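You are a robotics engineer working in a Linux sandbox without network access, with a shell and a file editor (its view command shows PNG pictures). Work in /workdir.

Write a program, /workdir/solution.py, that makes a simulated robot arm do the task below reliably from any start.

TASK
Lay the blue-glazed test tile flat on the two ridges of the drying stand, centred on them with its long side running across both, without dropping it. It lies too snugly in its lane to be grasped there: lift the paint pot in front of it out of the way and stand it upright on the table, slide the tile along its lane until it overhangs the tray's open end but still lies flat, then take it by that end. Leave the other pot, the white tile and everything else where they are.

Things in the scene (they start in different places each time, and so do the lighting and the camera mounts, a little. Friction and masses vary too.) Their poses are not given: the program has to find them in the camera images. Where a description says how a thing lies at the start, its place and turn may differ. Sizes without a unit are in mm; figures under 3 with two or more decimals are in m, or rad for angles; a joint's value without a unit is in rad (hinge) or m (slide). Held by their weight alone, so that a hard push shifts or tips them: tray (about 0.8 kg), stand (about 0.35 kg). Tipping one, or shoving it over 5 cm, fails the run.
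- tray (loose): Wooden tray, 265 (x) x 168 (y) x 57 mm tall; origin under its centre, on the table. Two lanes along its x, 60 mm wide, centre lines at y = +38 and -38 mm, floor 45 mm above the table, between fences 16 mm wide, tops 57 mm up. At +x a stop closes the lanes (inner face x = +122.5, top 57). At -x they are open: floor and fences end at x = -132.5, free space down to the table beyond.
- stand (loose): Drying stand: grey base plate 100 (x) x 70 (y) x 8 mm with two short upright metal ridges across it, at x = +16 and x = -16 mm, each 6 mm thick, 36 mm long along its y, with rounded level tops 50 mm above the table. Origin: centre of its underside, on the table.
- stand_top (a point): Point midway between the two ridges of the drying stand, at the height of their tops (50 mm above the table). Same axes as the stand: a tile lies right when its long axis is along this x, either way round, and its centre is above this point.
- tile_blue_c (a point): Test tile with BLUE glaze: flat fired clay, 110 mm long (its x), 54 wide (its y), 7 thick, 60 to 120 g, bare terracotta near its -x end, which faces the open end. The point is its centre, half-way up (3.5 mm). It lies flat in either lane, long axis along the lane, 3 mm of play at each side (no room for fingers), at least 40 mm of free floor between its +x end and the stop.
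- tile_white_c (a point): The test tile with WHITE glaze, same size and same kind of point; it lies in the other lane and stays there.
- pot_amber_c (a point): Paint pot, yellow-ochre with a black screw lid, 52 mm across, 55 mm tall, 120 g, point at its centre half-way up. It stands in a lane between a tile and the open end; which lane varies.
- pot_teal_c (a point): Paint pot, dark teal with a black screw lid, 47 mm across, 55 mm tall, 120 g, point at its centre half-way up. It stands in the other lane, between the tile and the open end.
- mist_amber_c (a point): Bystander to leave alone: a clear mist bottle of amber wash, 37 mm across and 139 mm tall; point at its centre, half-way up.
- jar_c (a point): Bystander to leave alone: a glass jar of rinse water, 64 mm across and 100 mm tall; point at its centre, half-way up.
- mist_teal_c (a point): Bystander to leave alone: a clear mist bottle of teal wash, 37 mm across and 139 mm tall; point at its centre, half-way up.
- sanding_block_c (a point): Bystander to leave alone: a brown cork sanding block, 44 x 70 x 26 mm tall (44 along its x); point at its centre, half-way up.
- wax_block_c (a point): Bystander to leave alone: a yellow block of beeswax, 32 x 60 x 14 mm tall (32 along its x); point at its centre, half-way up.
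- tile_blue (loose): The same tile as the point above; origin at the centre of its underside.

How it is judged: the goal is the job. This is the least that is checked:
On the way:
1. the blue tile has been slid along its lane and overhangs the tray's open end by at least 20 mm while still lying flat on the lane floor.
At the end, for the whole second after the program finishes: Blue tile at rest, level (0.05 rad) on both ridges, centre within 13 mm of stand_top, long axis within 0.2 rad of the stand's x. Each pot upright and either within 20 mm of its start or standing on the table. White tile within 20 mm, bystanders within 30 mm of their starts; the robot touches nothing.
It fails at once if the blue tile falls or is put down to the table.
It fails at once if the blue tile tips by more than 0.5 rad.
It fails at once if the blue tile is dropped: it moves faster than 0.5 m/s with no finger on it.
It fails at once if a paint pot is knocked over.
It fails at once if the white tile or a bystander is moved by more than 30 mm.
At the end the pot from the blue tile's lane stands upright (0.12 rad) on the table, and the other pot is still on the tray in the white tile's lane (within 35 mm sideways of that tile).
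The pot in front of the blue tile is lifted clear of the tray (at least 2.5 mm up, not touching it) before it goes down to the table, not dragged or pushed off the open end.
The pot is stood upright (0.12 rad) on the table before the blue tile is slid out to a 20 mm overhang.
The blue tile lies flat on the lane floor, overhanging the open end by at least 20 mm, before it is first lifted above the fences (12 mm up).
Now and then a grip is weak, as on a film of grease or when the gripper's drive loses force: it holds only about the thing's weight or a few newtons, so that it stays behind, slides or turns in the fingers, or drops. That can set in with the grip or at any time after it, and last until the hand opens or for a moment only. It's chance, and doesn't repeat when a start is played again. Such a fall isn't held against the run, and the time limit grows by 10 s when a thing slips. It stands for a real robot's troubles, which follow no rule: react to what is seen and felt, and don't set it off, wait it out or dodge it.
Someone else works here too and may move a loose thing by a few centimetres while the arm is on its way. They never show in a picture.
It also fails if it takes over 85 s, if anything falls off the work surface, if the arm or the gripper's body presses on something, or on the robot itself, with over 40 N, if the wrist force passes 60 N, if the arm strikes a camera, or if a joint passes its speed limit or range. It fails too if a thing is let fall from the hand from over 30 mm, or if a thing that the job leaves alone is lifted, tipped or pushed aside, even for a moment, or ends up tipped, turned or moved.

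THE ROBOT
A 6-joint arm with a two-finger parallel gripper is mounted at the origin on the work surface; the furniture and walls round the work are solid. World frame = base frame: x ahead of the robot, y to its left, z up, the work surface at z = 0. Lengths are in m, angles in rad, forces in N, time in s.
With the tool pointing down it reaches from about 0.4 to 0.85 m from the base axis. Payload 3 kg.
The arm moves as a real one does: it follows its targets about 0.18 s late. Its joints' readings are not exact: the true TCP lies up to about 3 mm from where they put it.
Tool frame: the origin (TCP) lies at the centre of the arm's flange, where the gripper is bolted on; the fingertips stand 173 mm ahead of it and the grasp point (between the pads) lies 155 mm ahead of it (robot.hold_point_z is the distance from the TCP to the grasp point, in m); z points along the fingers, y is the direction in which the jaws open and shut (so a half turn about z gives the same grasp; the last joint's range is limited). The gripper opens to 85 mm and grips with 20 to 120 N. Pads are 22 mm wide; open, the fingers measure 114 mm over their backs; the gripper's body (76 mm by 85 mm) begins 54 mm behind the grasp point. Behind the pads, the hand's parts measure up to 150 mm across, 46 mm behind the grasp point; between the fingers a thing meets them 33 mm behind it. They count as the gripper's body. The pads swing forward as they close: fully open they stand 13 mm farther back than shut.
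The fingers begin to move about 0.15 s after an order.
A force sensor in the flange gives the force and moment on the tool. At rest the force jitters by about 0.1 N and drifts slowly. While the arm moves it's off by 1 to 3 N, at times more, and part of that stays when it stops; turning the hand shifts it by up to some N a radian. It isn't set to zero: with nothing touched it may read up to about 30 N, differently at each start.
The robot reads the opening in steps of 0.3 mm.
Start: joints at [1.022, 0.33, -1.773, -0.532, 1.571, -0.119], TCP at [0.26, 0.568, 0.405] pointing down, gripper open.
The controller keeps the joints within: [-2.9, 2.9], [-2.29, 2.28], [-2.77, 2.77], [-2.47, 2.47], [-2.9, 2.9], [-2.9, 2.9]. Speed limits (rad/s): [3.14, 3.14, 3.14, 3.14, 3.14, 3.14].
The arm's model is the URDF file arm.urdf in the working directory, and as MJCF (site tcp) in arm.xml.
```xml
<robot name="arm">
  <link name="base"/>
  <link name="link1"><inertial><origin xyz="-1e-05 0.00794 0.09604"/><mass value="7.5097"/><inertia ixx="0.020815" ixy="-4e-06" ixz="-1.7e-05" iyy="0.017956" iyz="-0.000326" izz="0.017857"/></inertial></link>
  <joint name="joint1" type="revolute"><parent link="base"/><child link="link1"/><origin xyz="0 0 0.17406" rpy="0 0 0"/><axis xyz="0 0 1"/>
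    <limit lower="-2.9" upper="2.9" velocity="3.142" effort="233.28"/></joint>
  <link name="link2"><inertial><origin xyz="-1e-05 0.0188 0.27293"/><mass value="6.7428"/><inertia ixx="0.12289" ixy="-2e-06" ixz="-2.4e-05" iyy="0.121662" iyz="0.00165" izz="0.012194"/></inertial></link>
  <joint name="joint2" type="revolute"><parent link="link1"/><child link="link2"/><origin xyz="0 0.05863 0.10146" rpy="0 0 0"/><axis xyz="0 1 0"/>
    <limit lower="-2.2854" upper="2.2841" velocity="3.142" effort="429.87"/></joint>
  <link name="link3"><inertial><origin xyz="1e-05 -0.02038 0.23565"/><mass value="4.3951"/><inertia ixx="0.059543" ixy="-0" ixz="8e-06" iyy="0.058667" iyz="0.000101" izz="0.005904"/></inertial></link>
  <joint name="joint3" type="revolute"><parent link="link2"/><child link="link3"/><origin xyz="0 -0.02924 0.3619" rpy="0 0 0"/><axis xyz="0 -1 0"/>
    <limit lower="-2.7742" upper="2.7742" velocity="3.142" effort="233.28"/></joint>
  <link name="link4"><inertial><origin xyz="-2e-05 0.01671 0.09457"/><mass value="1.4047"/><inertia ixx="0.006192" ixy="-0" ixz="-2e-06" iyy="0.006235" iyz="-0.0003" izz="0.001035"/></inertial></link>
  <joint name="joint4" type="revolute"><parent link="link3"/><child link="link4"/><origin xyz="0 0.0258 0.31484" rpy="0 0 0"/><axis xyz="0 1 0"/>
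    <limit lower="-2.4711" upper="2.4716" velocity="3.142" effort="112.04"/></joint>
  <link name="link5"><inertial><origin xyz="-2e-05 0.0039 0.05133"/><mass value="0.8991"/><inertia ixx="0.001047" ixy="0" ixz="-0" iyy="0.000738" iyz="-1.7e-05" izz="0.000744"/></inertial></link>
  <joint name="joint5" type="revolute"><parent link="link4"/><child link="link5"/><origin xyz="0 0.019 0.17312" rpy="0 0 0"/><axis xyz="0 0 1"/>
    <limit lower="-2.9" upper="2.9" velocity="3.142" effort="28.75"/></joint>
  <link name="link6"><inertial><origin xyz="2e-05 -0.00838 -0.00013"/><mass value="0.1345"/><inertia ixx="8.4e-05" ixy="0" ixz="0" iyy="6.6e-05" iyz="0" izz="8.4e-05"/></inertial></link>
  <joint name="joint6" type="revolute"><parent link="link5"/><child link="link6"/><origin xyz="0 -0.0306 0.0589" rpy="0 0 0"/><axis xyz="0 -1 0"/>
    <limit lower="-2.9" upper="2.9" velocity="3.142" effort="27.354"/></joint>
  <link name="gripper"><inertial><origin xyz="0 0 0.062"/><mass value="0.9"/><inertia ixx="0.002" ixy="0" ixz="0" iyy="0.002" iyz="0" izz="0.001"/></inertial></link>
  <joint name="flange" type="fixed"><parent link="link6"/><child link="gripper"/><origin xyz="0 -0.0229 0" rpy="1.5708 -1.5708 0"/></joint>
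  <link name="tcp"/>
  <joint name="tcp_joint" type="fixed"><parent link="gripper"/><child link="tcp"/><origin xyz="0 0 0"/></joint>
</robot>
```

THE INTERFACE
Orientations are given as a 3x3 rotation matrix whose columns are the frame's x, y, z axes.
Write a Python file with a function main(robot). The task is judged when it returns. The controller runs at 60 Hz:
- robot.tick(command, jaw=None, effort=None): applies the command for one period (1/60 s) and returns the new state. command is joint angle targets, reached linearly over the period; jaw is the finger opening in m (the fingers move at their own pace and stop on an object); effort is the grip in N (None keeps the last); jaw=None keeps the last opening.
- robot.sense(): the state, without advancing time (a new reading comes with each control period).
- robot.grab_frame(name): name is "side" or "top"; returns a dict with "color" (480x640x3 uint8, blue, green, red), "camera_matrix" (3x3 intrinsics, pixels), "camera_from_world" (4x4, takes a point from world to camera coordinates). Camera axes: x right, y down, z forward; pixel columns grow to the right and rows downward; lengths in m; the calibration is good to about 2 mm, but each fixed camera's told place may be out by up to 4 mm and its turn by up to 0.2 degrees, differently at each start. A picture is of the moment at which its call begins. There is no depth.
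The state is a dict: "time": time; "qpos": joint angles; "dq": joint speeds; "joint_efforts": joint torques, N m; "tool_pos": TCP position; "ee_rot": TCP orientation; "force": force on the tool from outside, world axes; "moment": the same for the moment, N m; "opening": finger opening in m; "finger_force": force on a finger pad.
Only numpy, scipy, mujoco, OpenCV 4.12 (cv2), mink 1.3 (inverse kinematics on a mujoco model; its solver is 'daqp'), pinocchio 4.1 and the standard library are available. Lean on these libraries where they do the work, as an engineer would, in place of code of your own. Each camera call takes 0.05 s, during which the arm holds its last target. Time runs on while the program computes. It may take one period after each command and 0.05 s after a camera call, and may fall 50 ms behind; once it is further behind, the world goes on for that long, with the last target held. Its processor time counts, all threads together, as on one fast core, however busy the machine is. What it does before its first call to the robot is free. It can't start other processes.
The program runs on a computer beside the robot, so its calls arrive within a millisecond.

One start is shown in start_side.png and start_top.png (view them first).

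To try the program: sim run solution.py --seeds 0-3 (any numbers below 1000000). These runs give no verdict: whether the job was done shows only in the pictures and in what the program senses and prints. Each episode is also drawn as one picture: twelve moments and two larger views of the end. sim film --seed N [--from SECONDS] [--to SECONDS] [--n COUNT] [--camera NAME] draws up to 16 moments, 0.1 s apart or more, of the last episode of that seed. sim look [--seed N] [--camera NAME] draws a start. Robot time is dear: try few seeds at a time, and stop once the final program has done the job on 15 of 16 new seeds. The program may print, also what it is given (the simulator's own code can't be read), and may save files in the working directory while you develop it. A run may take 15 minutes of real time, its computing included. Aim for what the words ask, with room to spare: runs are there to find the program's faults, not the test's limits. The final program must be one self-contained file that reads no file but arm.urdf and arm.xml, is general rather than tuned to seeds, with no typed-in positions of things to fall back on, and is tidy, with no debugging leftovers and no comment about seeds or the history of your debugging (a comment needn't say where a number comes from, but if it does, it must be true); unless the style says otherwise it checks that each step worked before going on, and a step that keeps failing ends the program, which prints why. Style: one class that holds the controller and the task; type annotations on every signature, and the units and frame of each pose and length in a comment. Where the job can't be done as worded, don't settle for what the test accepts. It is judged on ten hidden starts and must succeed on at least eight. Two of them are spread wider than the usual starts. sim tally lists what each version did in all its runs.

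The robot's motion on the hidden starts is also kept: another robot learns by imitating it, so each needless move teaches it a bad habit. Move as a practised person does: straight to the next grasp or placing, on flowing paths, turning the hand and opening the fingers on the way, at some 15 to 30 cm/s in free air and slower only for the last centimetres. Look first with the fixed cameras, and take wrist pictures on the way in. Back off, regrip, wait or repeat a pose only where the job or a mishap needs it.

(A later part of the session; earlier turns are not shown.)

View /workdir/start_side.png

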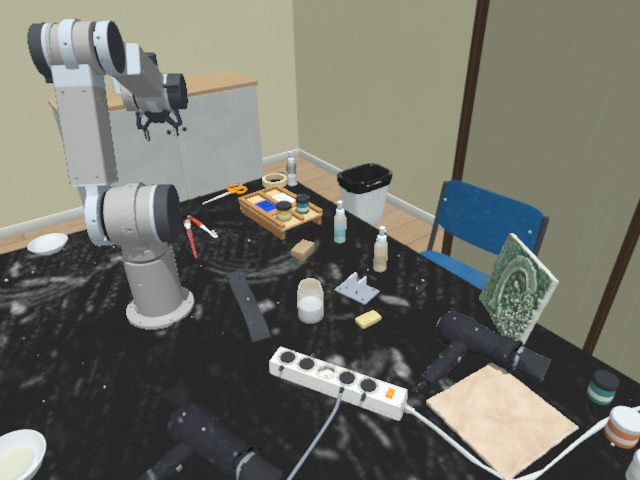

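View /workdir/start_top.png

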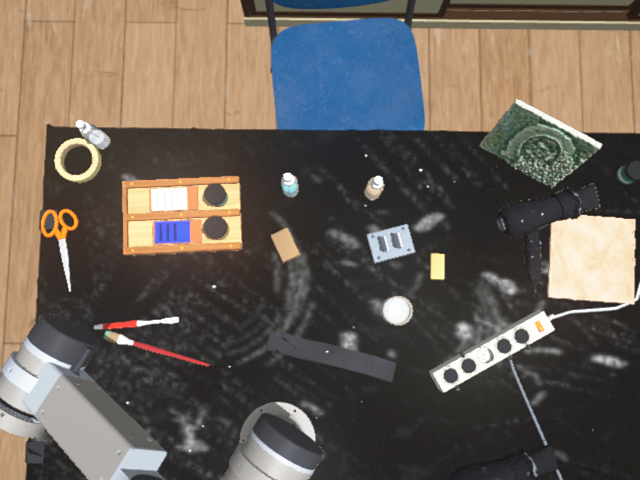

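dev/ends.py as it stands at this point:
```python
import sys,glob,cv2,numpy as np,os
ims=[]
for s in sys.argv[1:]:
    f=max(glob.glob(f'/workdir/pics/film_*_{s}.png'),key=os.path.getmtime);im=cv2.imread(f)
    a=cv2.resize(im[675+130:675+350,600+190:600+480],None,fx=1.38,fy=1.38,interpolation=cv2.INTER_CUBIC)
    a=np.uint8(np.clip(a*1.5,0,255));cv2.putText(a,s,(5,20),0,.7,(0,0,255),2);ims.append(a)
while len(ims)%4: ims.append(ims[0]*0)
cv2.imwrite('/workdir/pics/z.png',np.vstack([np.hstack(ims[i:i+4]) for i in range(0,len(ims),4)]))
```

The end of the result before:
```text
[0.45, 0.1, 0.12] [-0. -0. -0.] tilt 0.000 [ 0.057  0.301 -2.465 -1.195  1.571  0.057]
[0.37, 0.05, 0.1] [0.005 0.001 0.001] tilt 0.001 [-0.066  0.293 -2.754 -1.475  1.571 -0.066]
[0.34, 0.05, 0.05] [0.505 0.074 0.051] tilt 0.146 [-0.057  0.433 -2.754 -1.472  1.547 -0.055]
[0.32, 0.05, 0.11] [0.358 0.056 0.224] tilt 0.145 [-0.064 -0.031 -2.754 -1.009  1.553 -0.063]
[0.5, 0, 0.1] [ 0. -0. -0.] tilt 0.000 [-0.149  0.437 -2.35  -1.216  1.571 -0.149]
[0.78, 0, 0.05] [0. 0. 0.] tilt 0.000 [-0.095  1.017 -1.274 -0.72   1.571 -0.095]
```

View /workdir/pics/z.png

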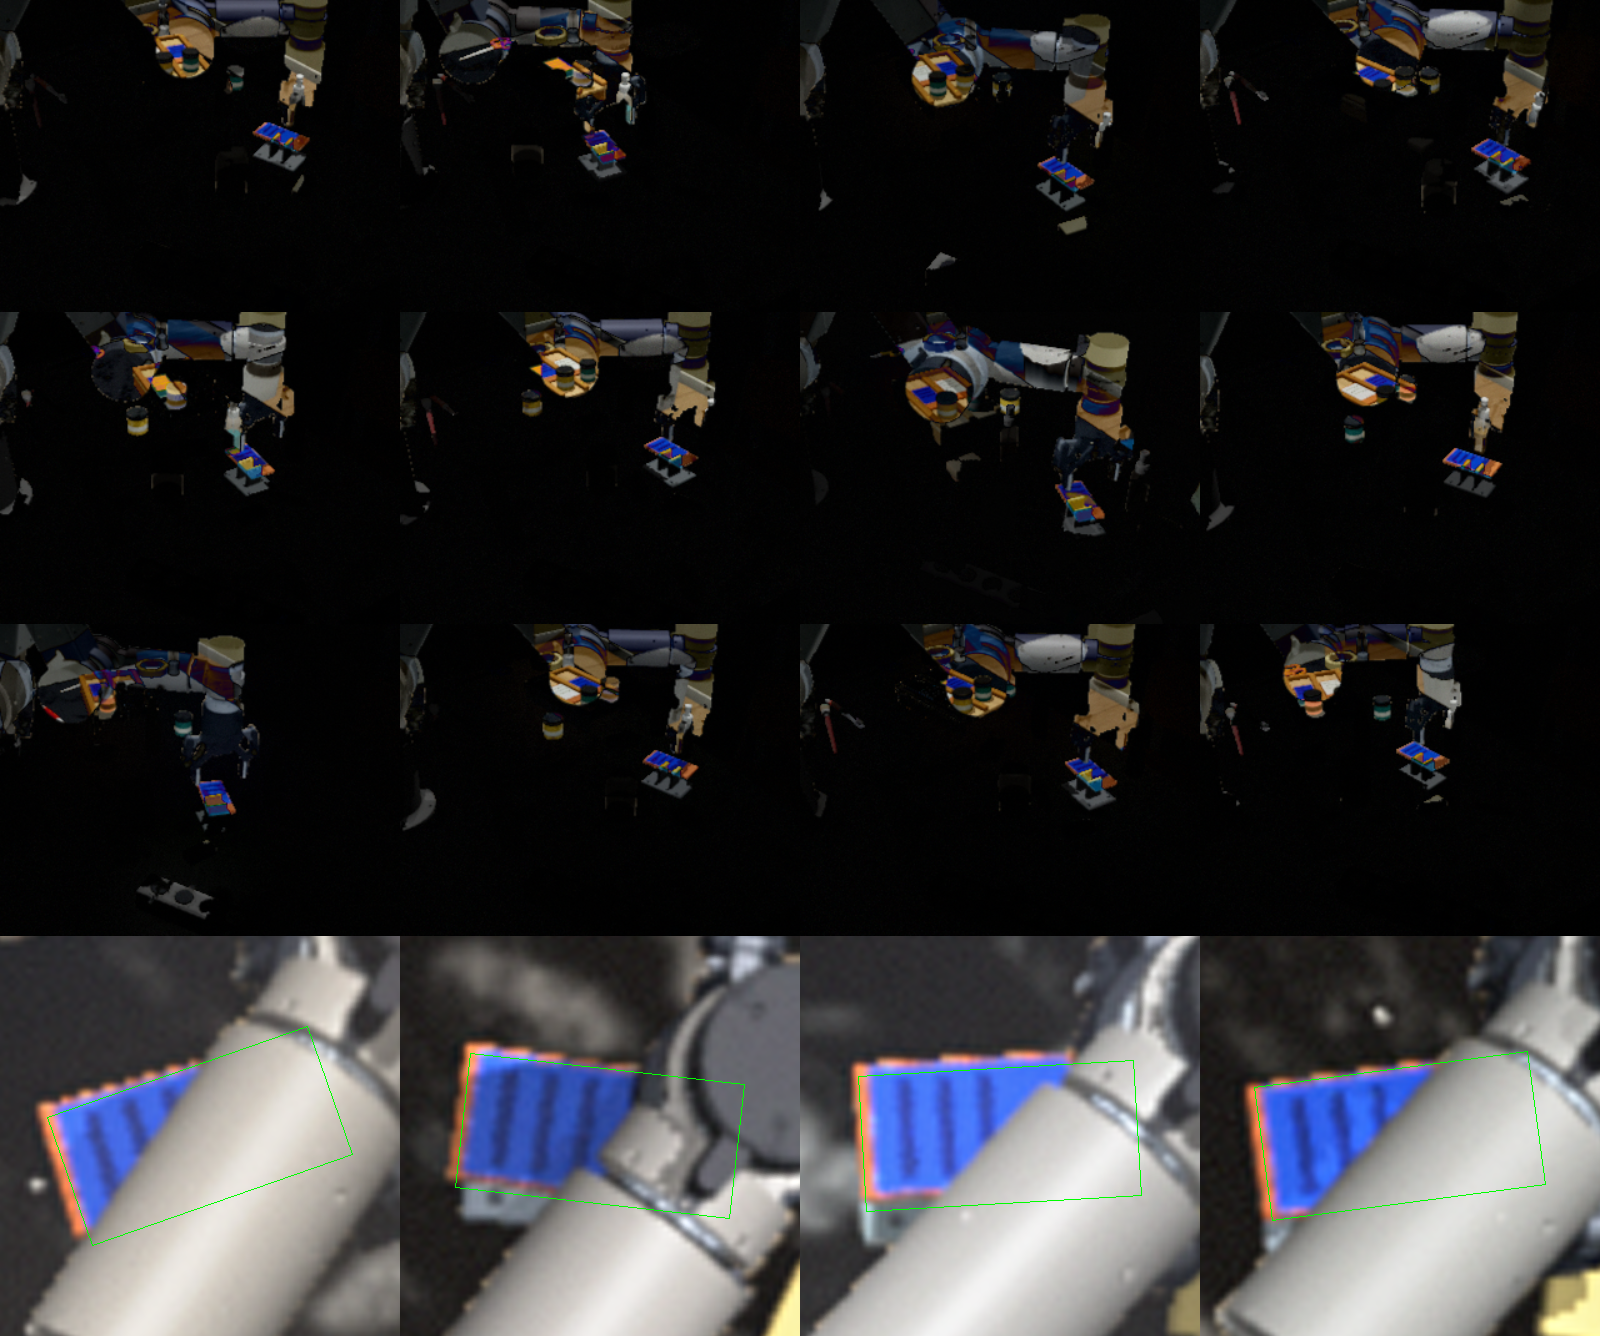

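```bash
cd /workdir; sim run solution.py --seeds 2000-2007 | grep -v -e drawn -e printed; python dev/ends.py $(seq 2000 2007)
```

View /workdir/pics/z.png

```text
seed 2000: ran (19.67 s, 0.46 s of it while the program computed)
  peaks (forces smoothed over 0.04 s; joint_speed as a share of its limit): {'wrist_N': 15.35, 'joint_speed': 0.5}
    11.6 s: the tile was not laid on the stand
    The tile lies on the stand.
seed 2001: ran (17.14 s, 0.36 s of it while the program computed)
  peaks (forces smoothed over 0.04 s; joint_speed as a share of its limit): {'wrist_N': 26.25, 'joint_speed': 0.51}
    The tile lies on the stand.
seed 2002: ran (17.32 s, 0.37 s of it while the program computed)
  peaks (forces smoothed over 0.04 s; joint_speed as a share of its limit): {'wrist_N': 12.9, 'joint_speed': 0.66}
    The tile lies on the stand.
seed 2003: ran (25.8 s, 0.55 s of it while the program computed)
  peaks (forces smoothed over 0.04 s; joint_speed as a share of its limit): {'wrist_N': 13.75, 'joint_speed': 0.5}
    4.6 s: the pot was not moved to the table
    15.8 s: the tile was not laid on the stand
    18.4 s: the tile was not laid on the stand
    The tile lies on the stand.
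seed 2004: ran (17.55 s, 0.4 s of it while the program computed)
  peaks (forces smoothed over 0.04 s; joint_speed as a share of its limit): {'wrist_N': 14.45, 'joint_speed': 0.5}
    The tile lies on the stand.
seed 2005: ran (17.6 s, 0.38 s of it while the program computed)
  peaks (forces smoothed over 0.04 s; joint_speed as a share of its limit): {'wrist_N': 14.94, 'joint_speed': 0.51}
    The tile lies on the stand.
seed 2006: ran (16.73 s, 0.4 s of it while the program computed)
  peaks (forces smoothed over 0.04 s; joint_speed as a share of its limit): {'wrist_N': 27.61, 'joint_speed': 0.49}
    The tile lies on the stand.
seed 2007: ran (20.44 s, 0.41 s of it while the program computed)
  peaks (forces smoothed over 0.04 s; joint_speed as a share of its limit): {'wrist_N': 14.31, 'joint_speed': 0.51}
    12.9 s: the tile was not laid on the stand
    The tile lies on the stand.
8 run
```

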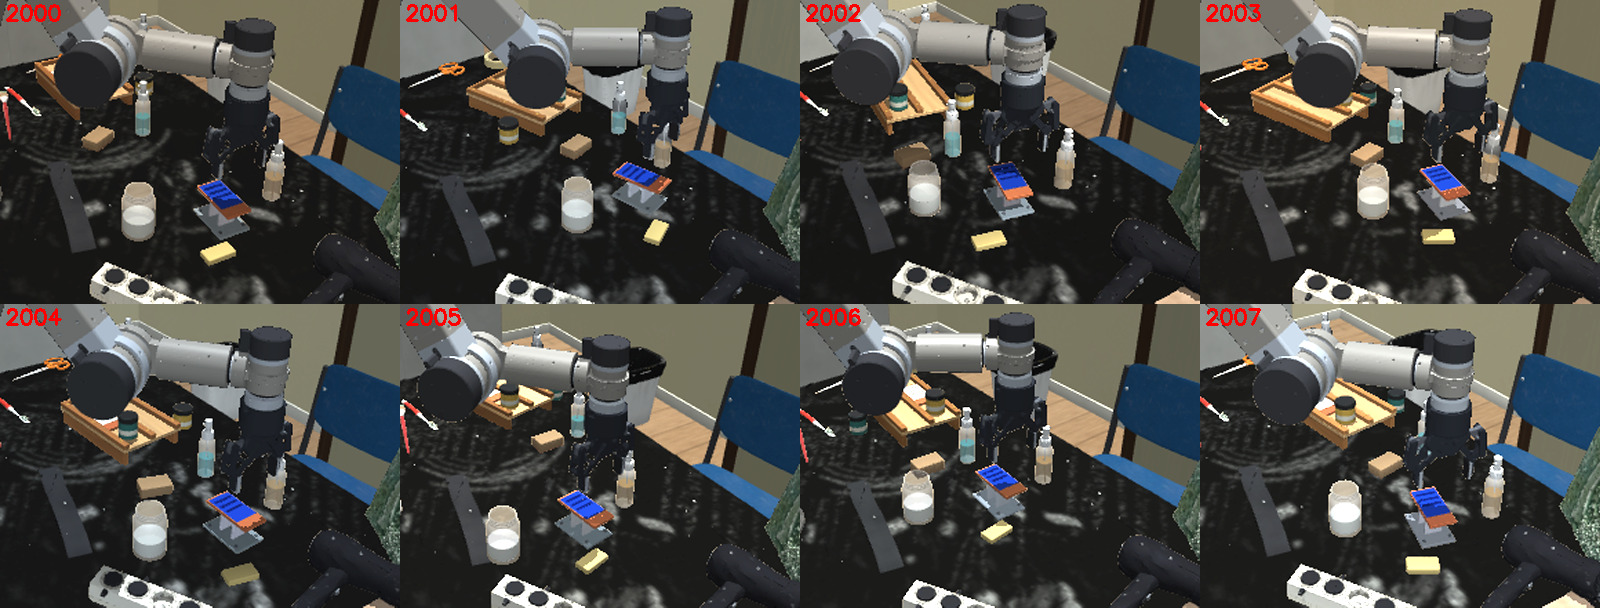

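```bash
cd /workdir; sim film --seed 2003 --from 14.2 --to 18.6 --n 12; for s in 2000 2003 2007; do sim run dev/log.py --seeds $s | grep -v -e drawn -e printed -e '1 run'; done
```

```text
picture: /workdir/pics/part_0_2003.png
seed 2000: ran (17.41 s, 0.46 s of it while the program computed)
  peaks (forces smoothed over 0.04 s; joint_speed as a share of its limit): {'wrist_N': 14.59, 'joint_speed': 0.5}
      push True 8.1 tile [ 2.9 -3.2  0. ] rot [ 0.   -0.   -0.03] q0.42
      inhand 11.5 tile [2.6 0.6 0.9] rot [ 0.   -0.09 -0.  ] q0.31
      inhand 14.0 tile [ 0.9 -2.1 -2.1] rot [ 0. -0.  0.] q0.44
      laid True 16.0 tile [-1.1 -3.4  0. ] rot [ 0.    0.   -0.03] q0.42
      end 16.1 tray [0.  0.5 0. ] rot [ 0.  0. -0.] q0.40
    The tile lies on the stand.
    /workdir/data/run_40018.pkl to_arm [-0.0012 -0.0023 -0.    ]
seed 2003: ran (20.9 s, 0.57 s of it while the program computed)
  peaks (forces smoothed over 0.04 s; joint_speed as a share of its limit): {'wrist_N': 13.88, 'joint_speed': 0.5}
      push True 9.6 tile [-1.1 -1.6 -0. ] rot [ 0.   -0.    0.01] q0.45
      WEAK 12.75 [0.4815 0.0108 0.0513] open 53.5
      weak over 13.17 [0.4808 0.011  0.0499] open 54.0
    13.4 s: the tile was not laid on the stand
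      inhand 15.6 tile [ 2.7  3.5 -2.6] rot [ 0.   -0.01 -0.  ] q0.43
      inhand 17.5 tile [ 0.1  2.8 -1.7] rot [-0.  0.  0.] q0.46
      laid True 19.5 tile [-0.5  0.5  0. ] rot [0.   0.   0.01] q0.44
      end 19.5 tray [0.  0.5 0. ] rot [0. 0. 0.] q0.43
    The tile lies on the stand.
    /workdir/data/run_79822.pkl to_arm [0.0005 0.0006 0.    ]
seed 2007: ran (20.69 s, 0.54 s of it while the program computed)
  peaks (forces smoothed over 0.04 s; joint_speed as a share of its limit): {'wrist_N': 13.93, 'joint_speed': 0.51}
      lowq 3.0 slim pot [-1.1  4.2  0. ] rot [ 0.  0. -0.] q0.18
      push True 9.1 tile [ 0.5 -2.1  0. ] rot [ 0.   -0.    0.01] q0.39
      WEAK 12.50 [ 0.5664 -0.0581  0.0682] open 53.5
      weak over 12.55 [ 0.5665 -0.0581  0.0734] open 52.2
    13.1 s: the tile was not laid on the stand
      inhand 15.3 tile [ 0.7 -2.1 -2.7] rot [-0.    0.01 -0.  ] q0.34
      inhand 17.3 tile [ 0.8 -3.4 -2.8] rot [-0.    0.04 -0.  ] q0.47
      laid True 19.3 tile [ 0.  -3.9  0. ] rot [ 0.  0. -0.] q0.42
      end 19.3 tray [ 0. -0.  0.] rot [ 0.  0. -0.] q0.45
    The tile lies on the stand.
    /workdir/data/run_97833.pkl to_arm [ 0.0017 -0.0015  0.    ]
```

```bash
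cd /workdir; dev/s "
L=pickle.load(open('data/run_97833.pkl','rb'))['L']
for s in L:
  if 12.4<s['time']<12.7: print('%.2f z%.1f open %.1f ff %.1f'%(s['time'],(s['tool_pos'][2]-.1547)*1e3,s['opening']*1e3,s['finger_force']),(s['force']-L[0]['force']).round(1))
"; sim run solution.py --seeds 2008-2015 | grep -v -e drawn -e printed; python dev/ends.py $(seq 2008 2015); sim tally solution.py
```

View /workdir/pics/z.png

View /workdir/pics/part_0_2003.png

```text
12.42 z61.0 open 52.4 ff 62.6 [ 2.7 -2.4 -0.1]
12.43 z62.8 open 52.4 ff 62.6 [ 3.  -1.9 -0.1]
12.45 z64.5 open 52.4 ff 62.6 [ 2.3 -2.6  0.1]
12.47 z66.4 open 52.4 ff 62.6 [ 1.8 -2.2  0.3]
12.48 z68.2 open 53.2 ff 32.3 [ 1.9 -2.8 -0.2]
12.50 z70.1 open 53.5 ff 20.9 [ 1.6 -2.8  0.2]
12.52 z71.9 open 53.7 ff 10.1 [ 1.9 -2.5  0.1]
12.53 z73.4 open 53.7 ff 8.7 [ 2.2 -2.9  2.8]
12.55 z74.2 open 52.2 ff 67.5 [ 0.5 -2.   1.3]
12.57 z74.5 open 52.2 ff 64.9 [ 2.1 -2.4  1.8]
12.58 z74.3 open 52.2 ff 64.8 [ 1.  -2.6 -2.8]
12.60 z74.3 open 52.2 ff 64.8 [ 1.5 -2.7 -0.2]
12.62 z74.2 open 52.2 ff 64.8 [ 1.3 -2.6  0.5]
12.63 z73.7 open 52.2 ff 64.8 [ 1.5 -2.7  0.3]
12.65 z73.1 open 52.2 ff 64.8 [ 1.8 -3.1 -0.3]
12.67 z72.4 open 52.2 ff 64.8 [ 1.6 -2.7  0.1]
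12.68 z71.7 open 52.2 ff 64.8 [ 1.7 -2.8 -0. ]
seed 2008: ran (17.39 s, 0.34 s of it while the program computed)
  peaks (forces smoothed over 0.04 s; joint_speed as a share of its limit): {'wrist_N': 14.03, 'joint_speed': 0.5}
    The tile lies on the stand.
seed 2009: ran (17.52 s, 0.42 s of it while the program computed)
  peaks (forces smoothed over 0.04 s; joint_speed as a share of its limit): {'wrist_N': 13.41, 'joint_speed': 0.5}
    The tile lies on the stand.
seed 2010: ran (17.61 s, 0.36 s of it while the program computed)
  peaks (forces smoothed over 0.04 s; joint_speed as a share of its limit): {'wrist_N': 10.3, 'joint_speed': 0.51}
    The tile lies on the stand.
seed 2011: ran (17.29 s, 0.36 s of it while the program computed)
  peaks (forces smoothed over 0.04 s; joint_speed as a share of its limit): {'wrist_N': 20.63, 'joint_speed': 0.5}
    The tile lies on the stand.
seed 2012: ran (17.49 s, 0.42 s of it while the program computed)
  peaks (forces smoothed over 0.04 s; joint_speed as a share of its limit): {'wrist_N': 11.2, 'joint_speed': 0.5}
    The tile lies on the stand.
seed 2013: ran (17.03 s, 0.42 s of it while the program computed)
  peaks (forces smoothed over 0.04 s; joint_speed as a share of its limit): {'wrist_N': 23.33, 'joint_speed': 0.51}
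    The tile lies on the stand.
seed 2014: ran (16.84 s, 0.36 s of it while the program computed)
  peaks (forces smoothed over 0.04 s; joint_speed as a share of its limit): {'wrist_N': 13.42, 'joint_speed': 0.5}
    The tile lies on the stand.
seed 2015: ran (17.68 s, 0.37 s of it while the program computed)
  peaks (forces smoothed over 0.04 s; joint_speed as a share of its limit): {'wrist_N': 21.9, 'joint_speed': 0.51}
    The tile lies on the stand.
8 run
version 1, dev/cap.py: 12 runs, on seeds 0-11; peak wrist force 0 N, highest fall 0 mm, largest shift of a thing to be left alone 0 mm
version 2, dev/log.py: 2 runs, on seeds 0-1; peak wrist force 62 N, highest fall 0 mm, largest shift of a thing to be left alone 121 mm
version 3, dev/log.py: 4 runs, on seeds 0-3; peak wrist force 32 N, highest fall 0 mm, largest shift of a thing to be left alone 1 mm
version 4, dev/log.py: 19 runs, on seeds 4-11,100-107,2000,2003,2007; peak wrist force 27 N, highest fall 1 mm, largest shift of a thing to be left alone 1 mm
version 5, dev/i_move.py: 1 runs, on seeds 0; peak wrist force 19 N, highest fall 0 mm, largest shift of a thing to be left alone 0 mm
version 6, dev/i_drop.py: 2 runs, on seeds 4; peak wrist force 60 N, highest fall 141 mm, largest shift of a thing to be left alone 6 mm
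version 7, dev/i_droop.py: 3 runs, on seeds 5; peak wrist force 26 N, highest fall 0 mm, largest shift of a thing to be left alone 0 mm
version 8, dev/i_potdrop.py: 2 runs, on seeds 6; peak wrist force 26 N, highest fall 42 mm, largest shift of a thing to be left alone 0 mm
version 9, dev/i_hang.py: 2 runs, on seeds 4,10; peak wrist force 64 N, highest fall 122 mm, largest shift of a thing to be left alone 8 mm
version 10, dev/t_35.py: 1 runs, on seeds 7; peak wrist force 21 N, highest fall 0 mm, largest shift of a thing to be left alone 0 mm
version 11, dev/t_75.py: 1 runs, on seeds 6; peak wrist force 31 N, highest fall 0 mm, largest shift of a thing to be left alone 0 mm
version 12, solution.py as it stands: 16 runs, on seeds 2000-2015; peak wrist force 28 N, highest fall 0 mm, largest shift of a thing to be left alone 2 mm
```

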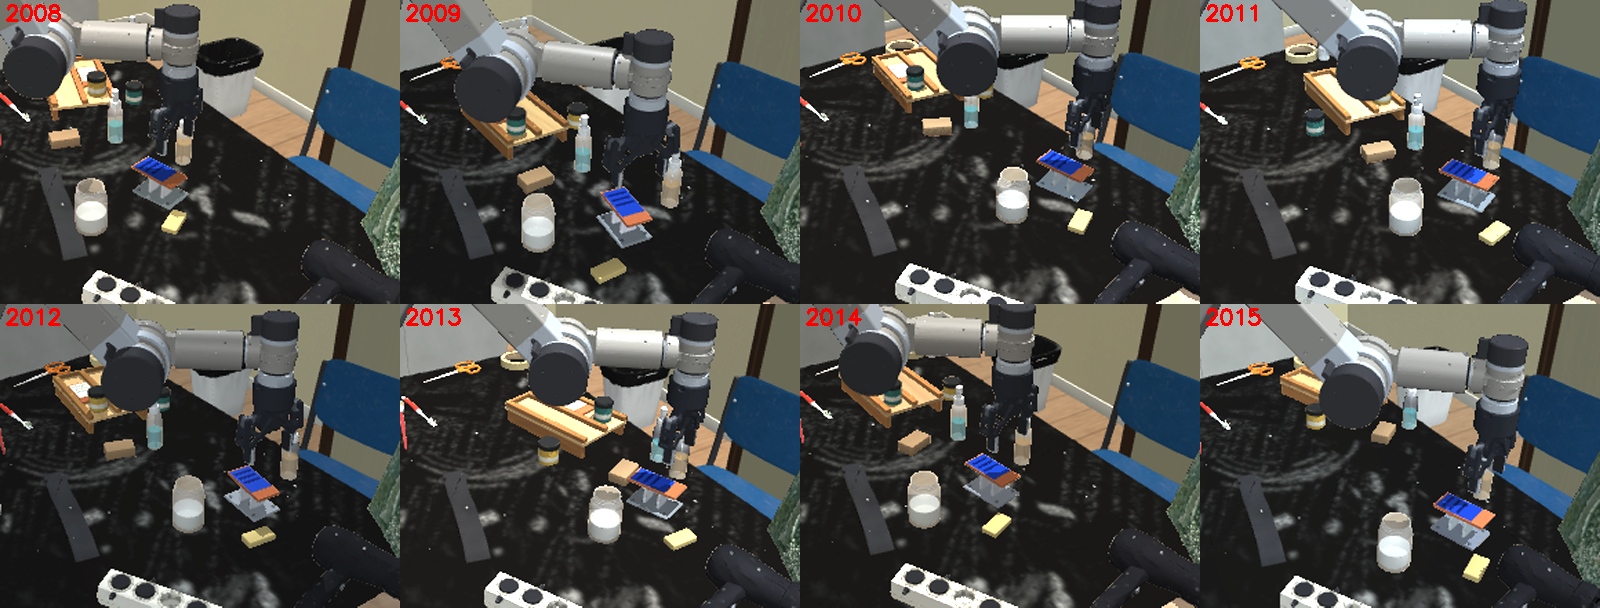

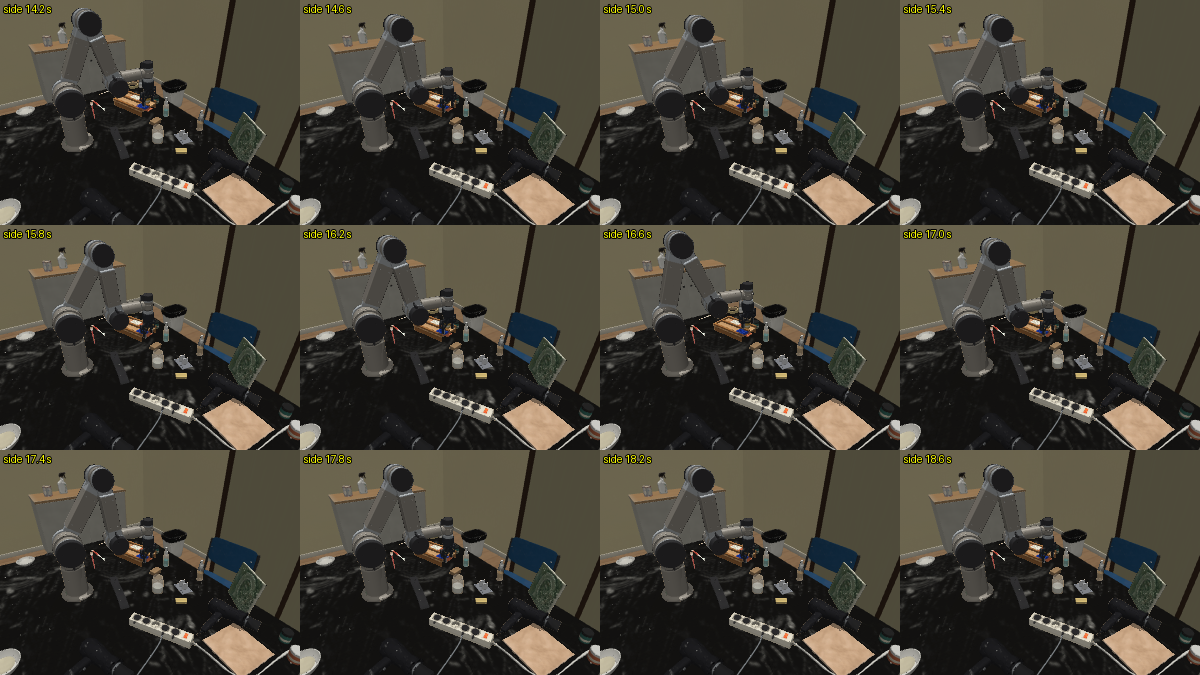

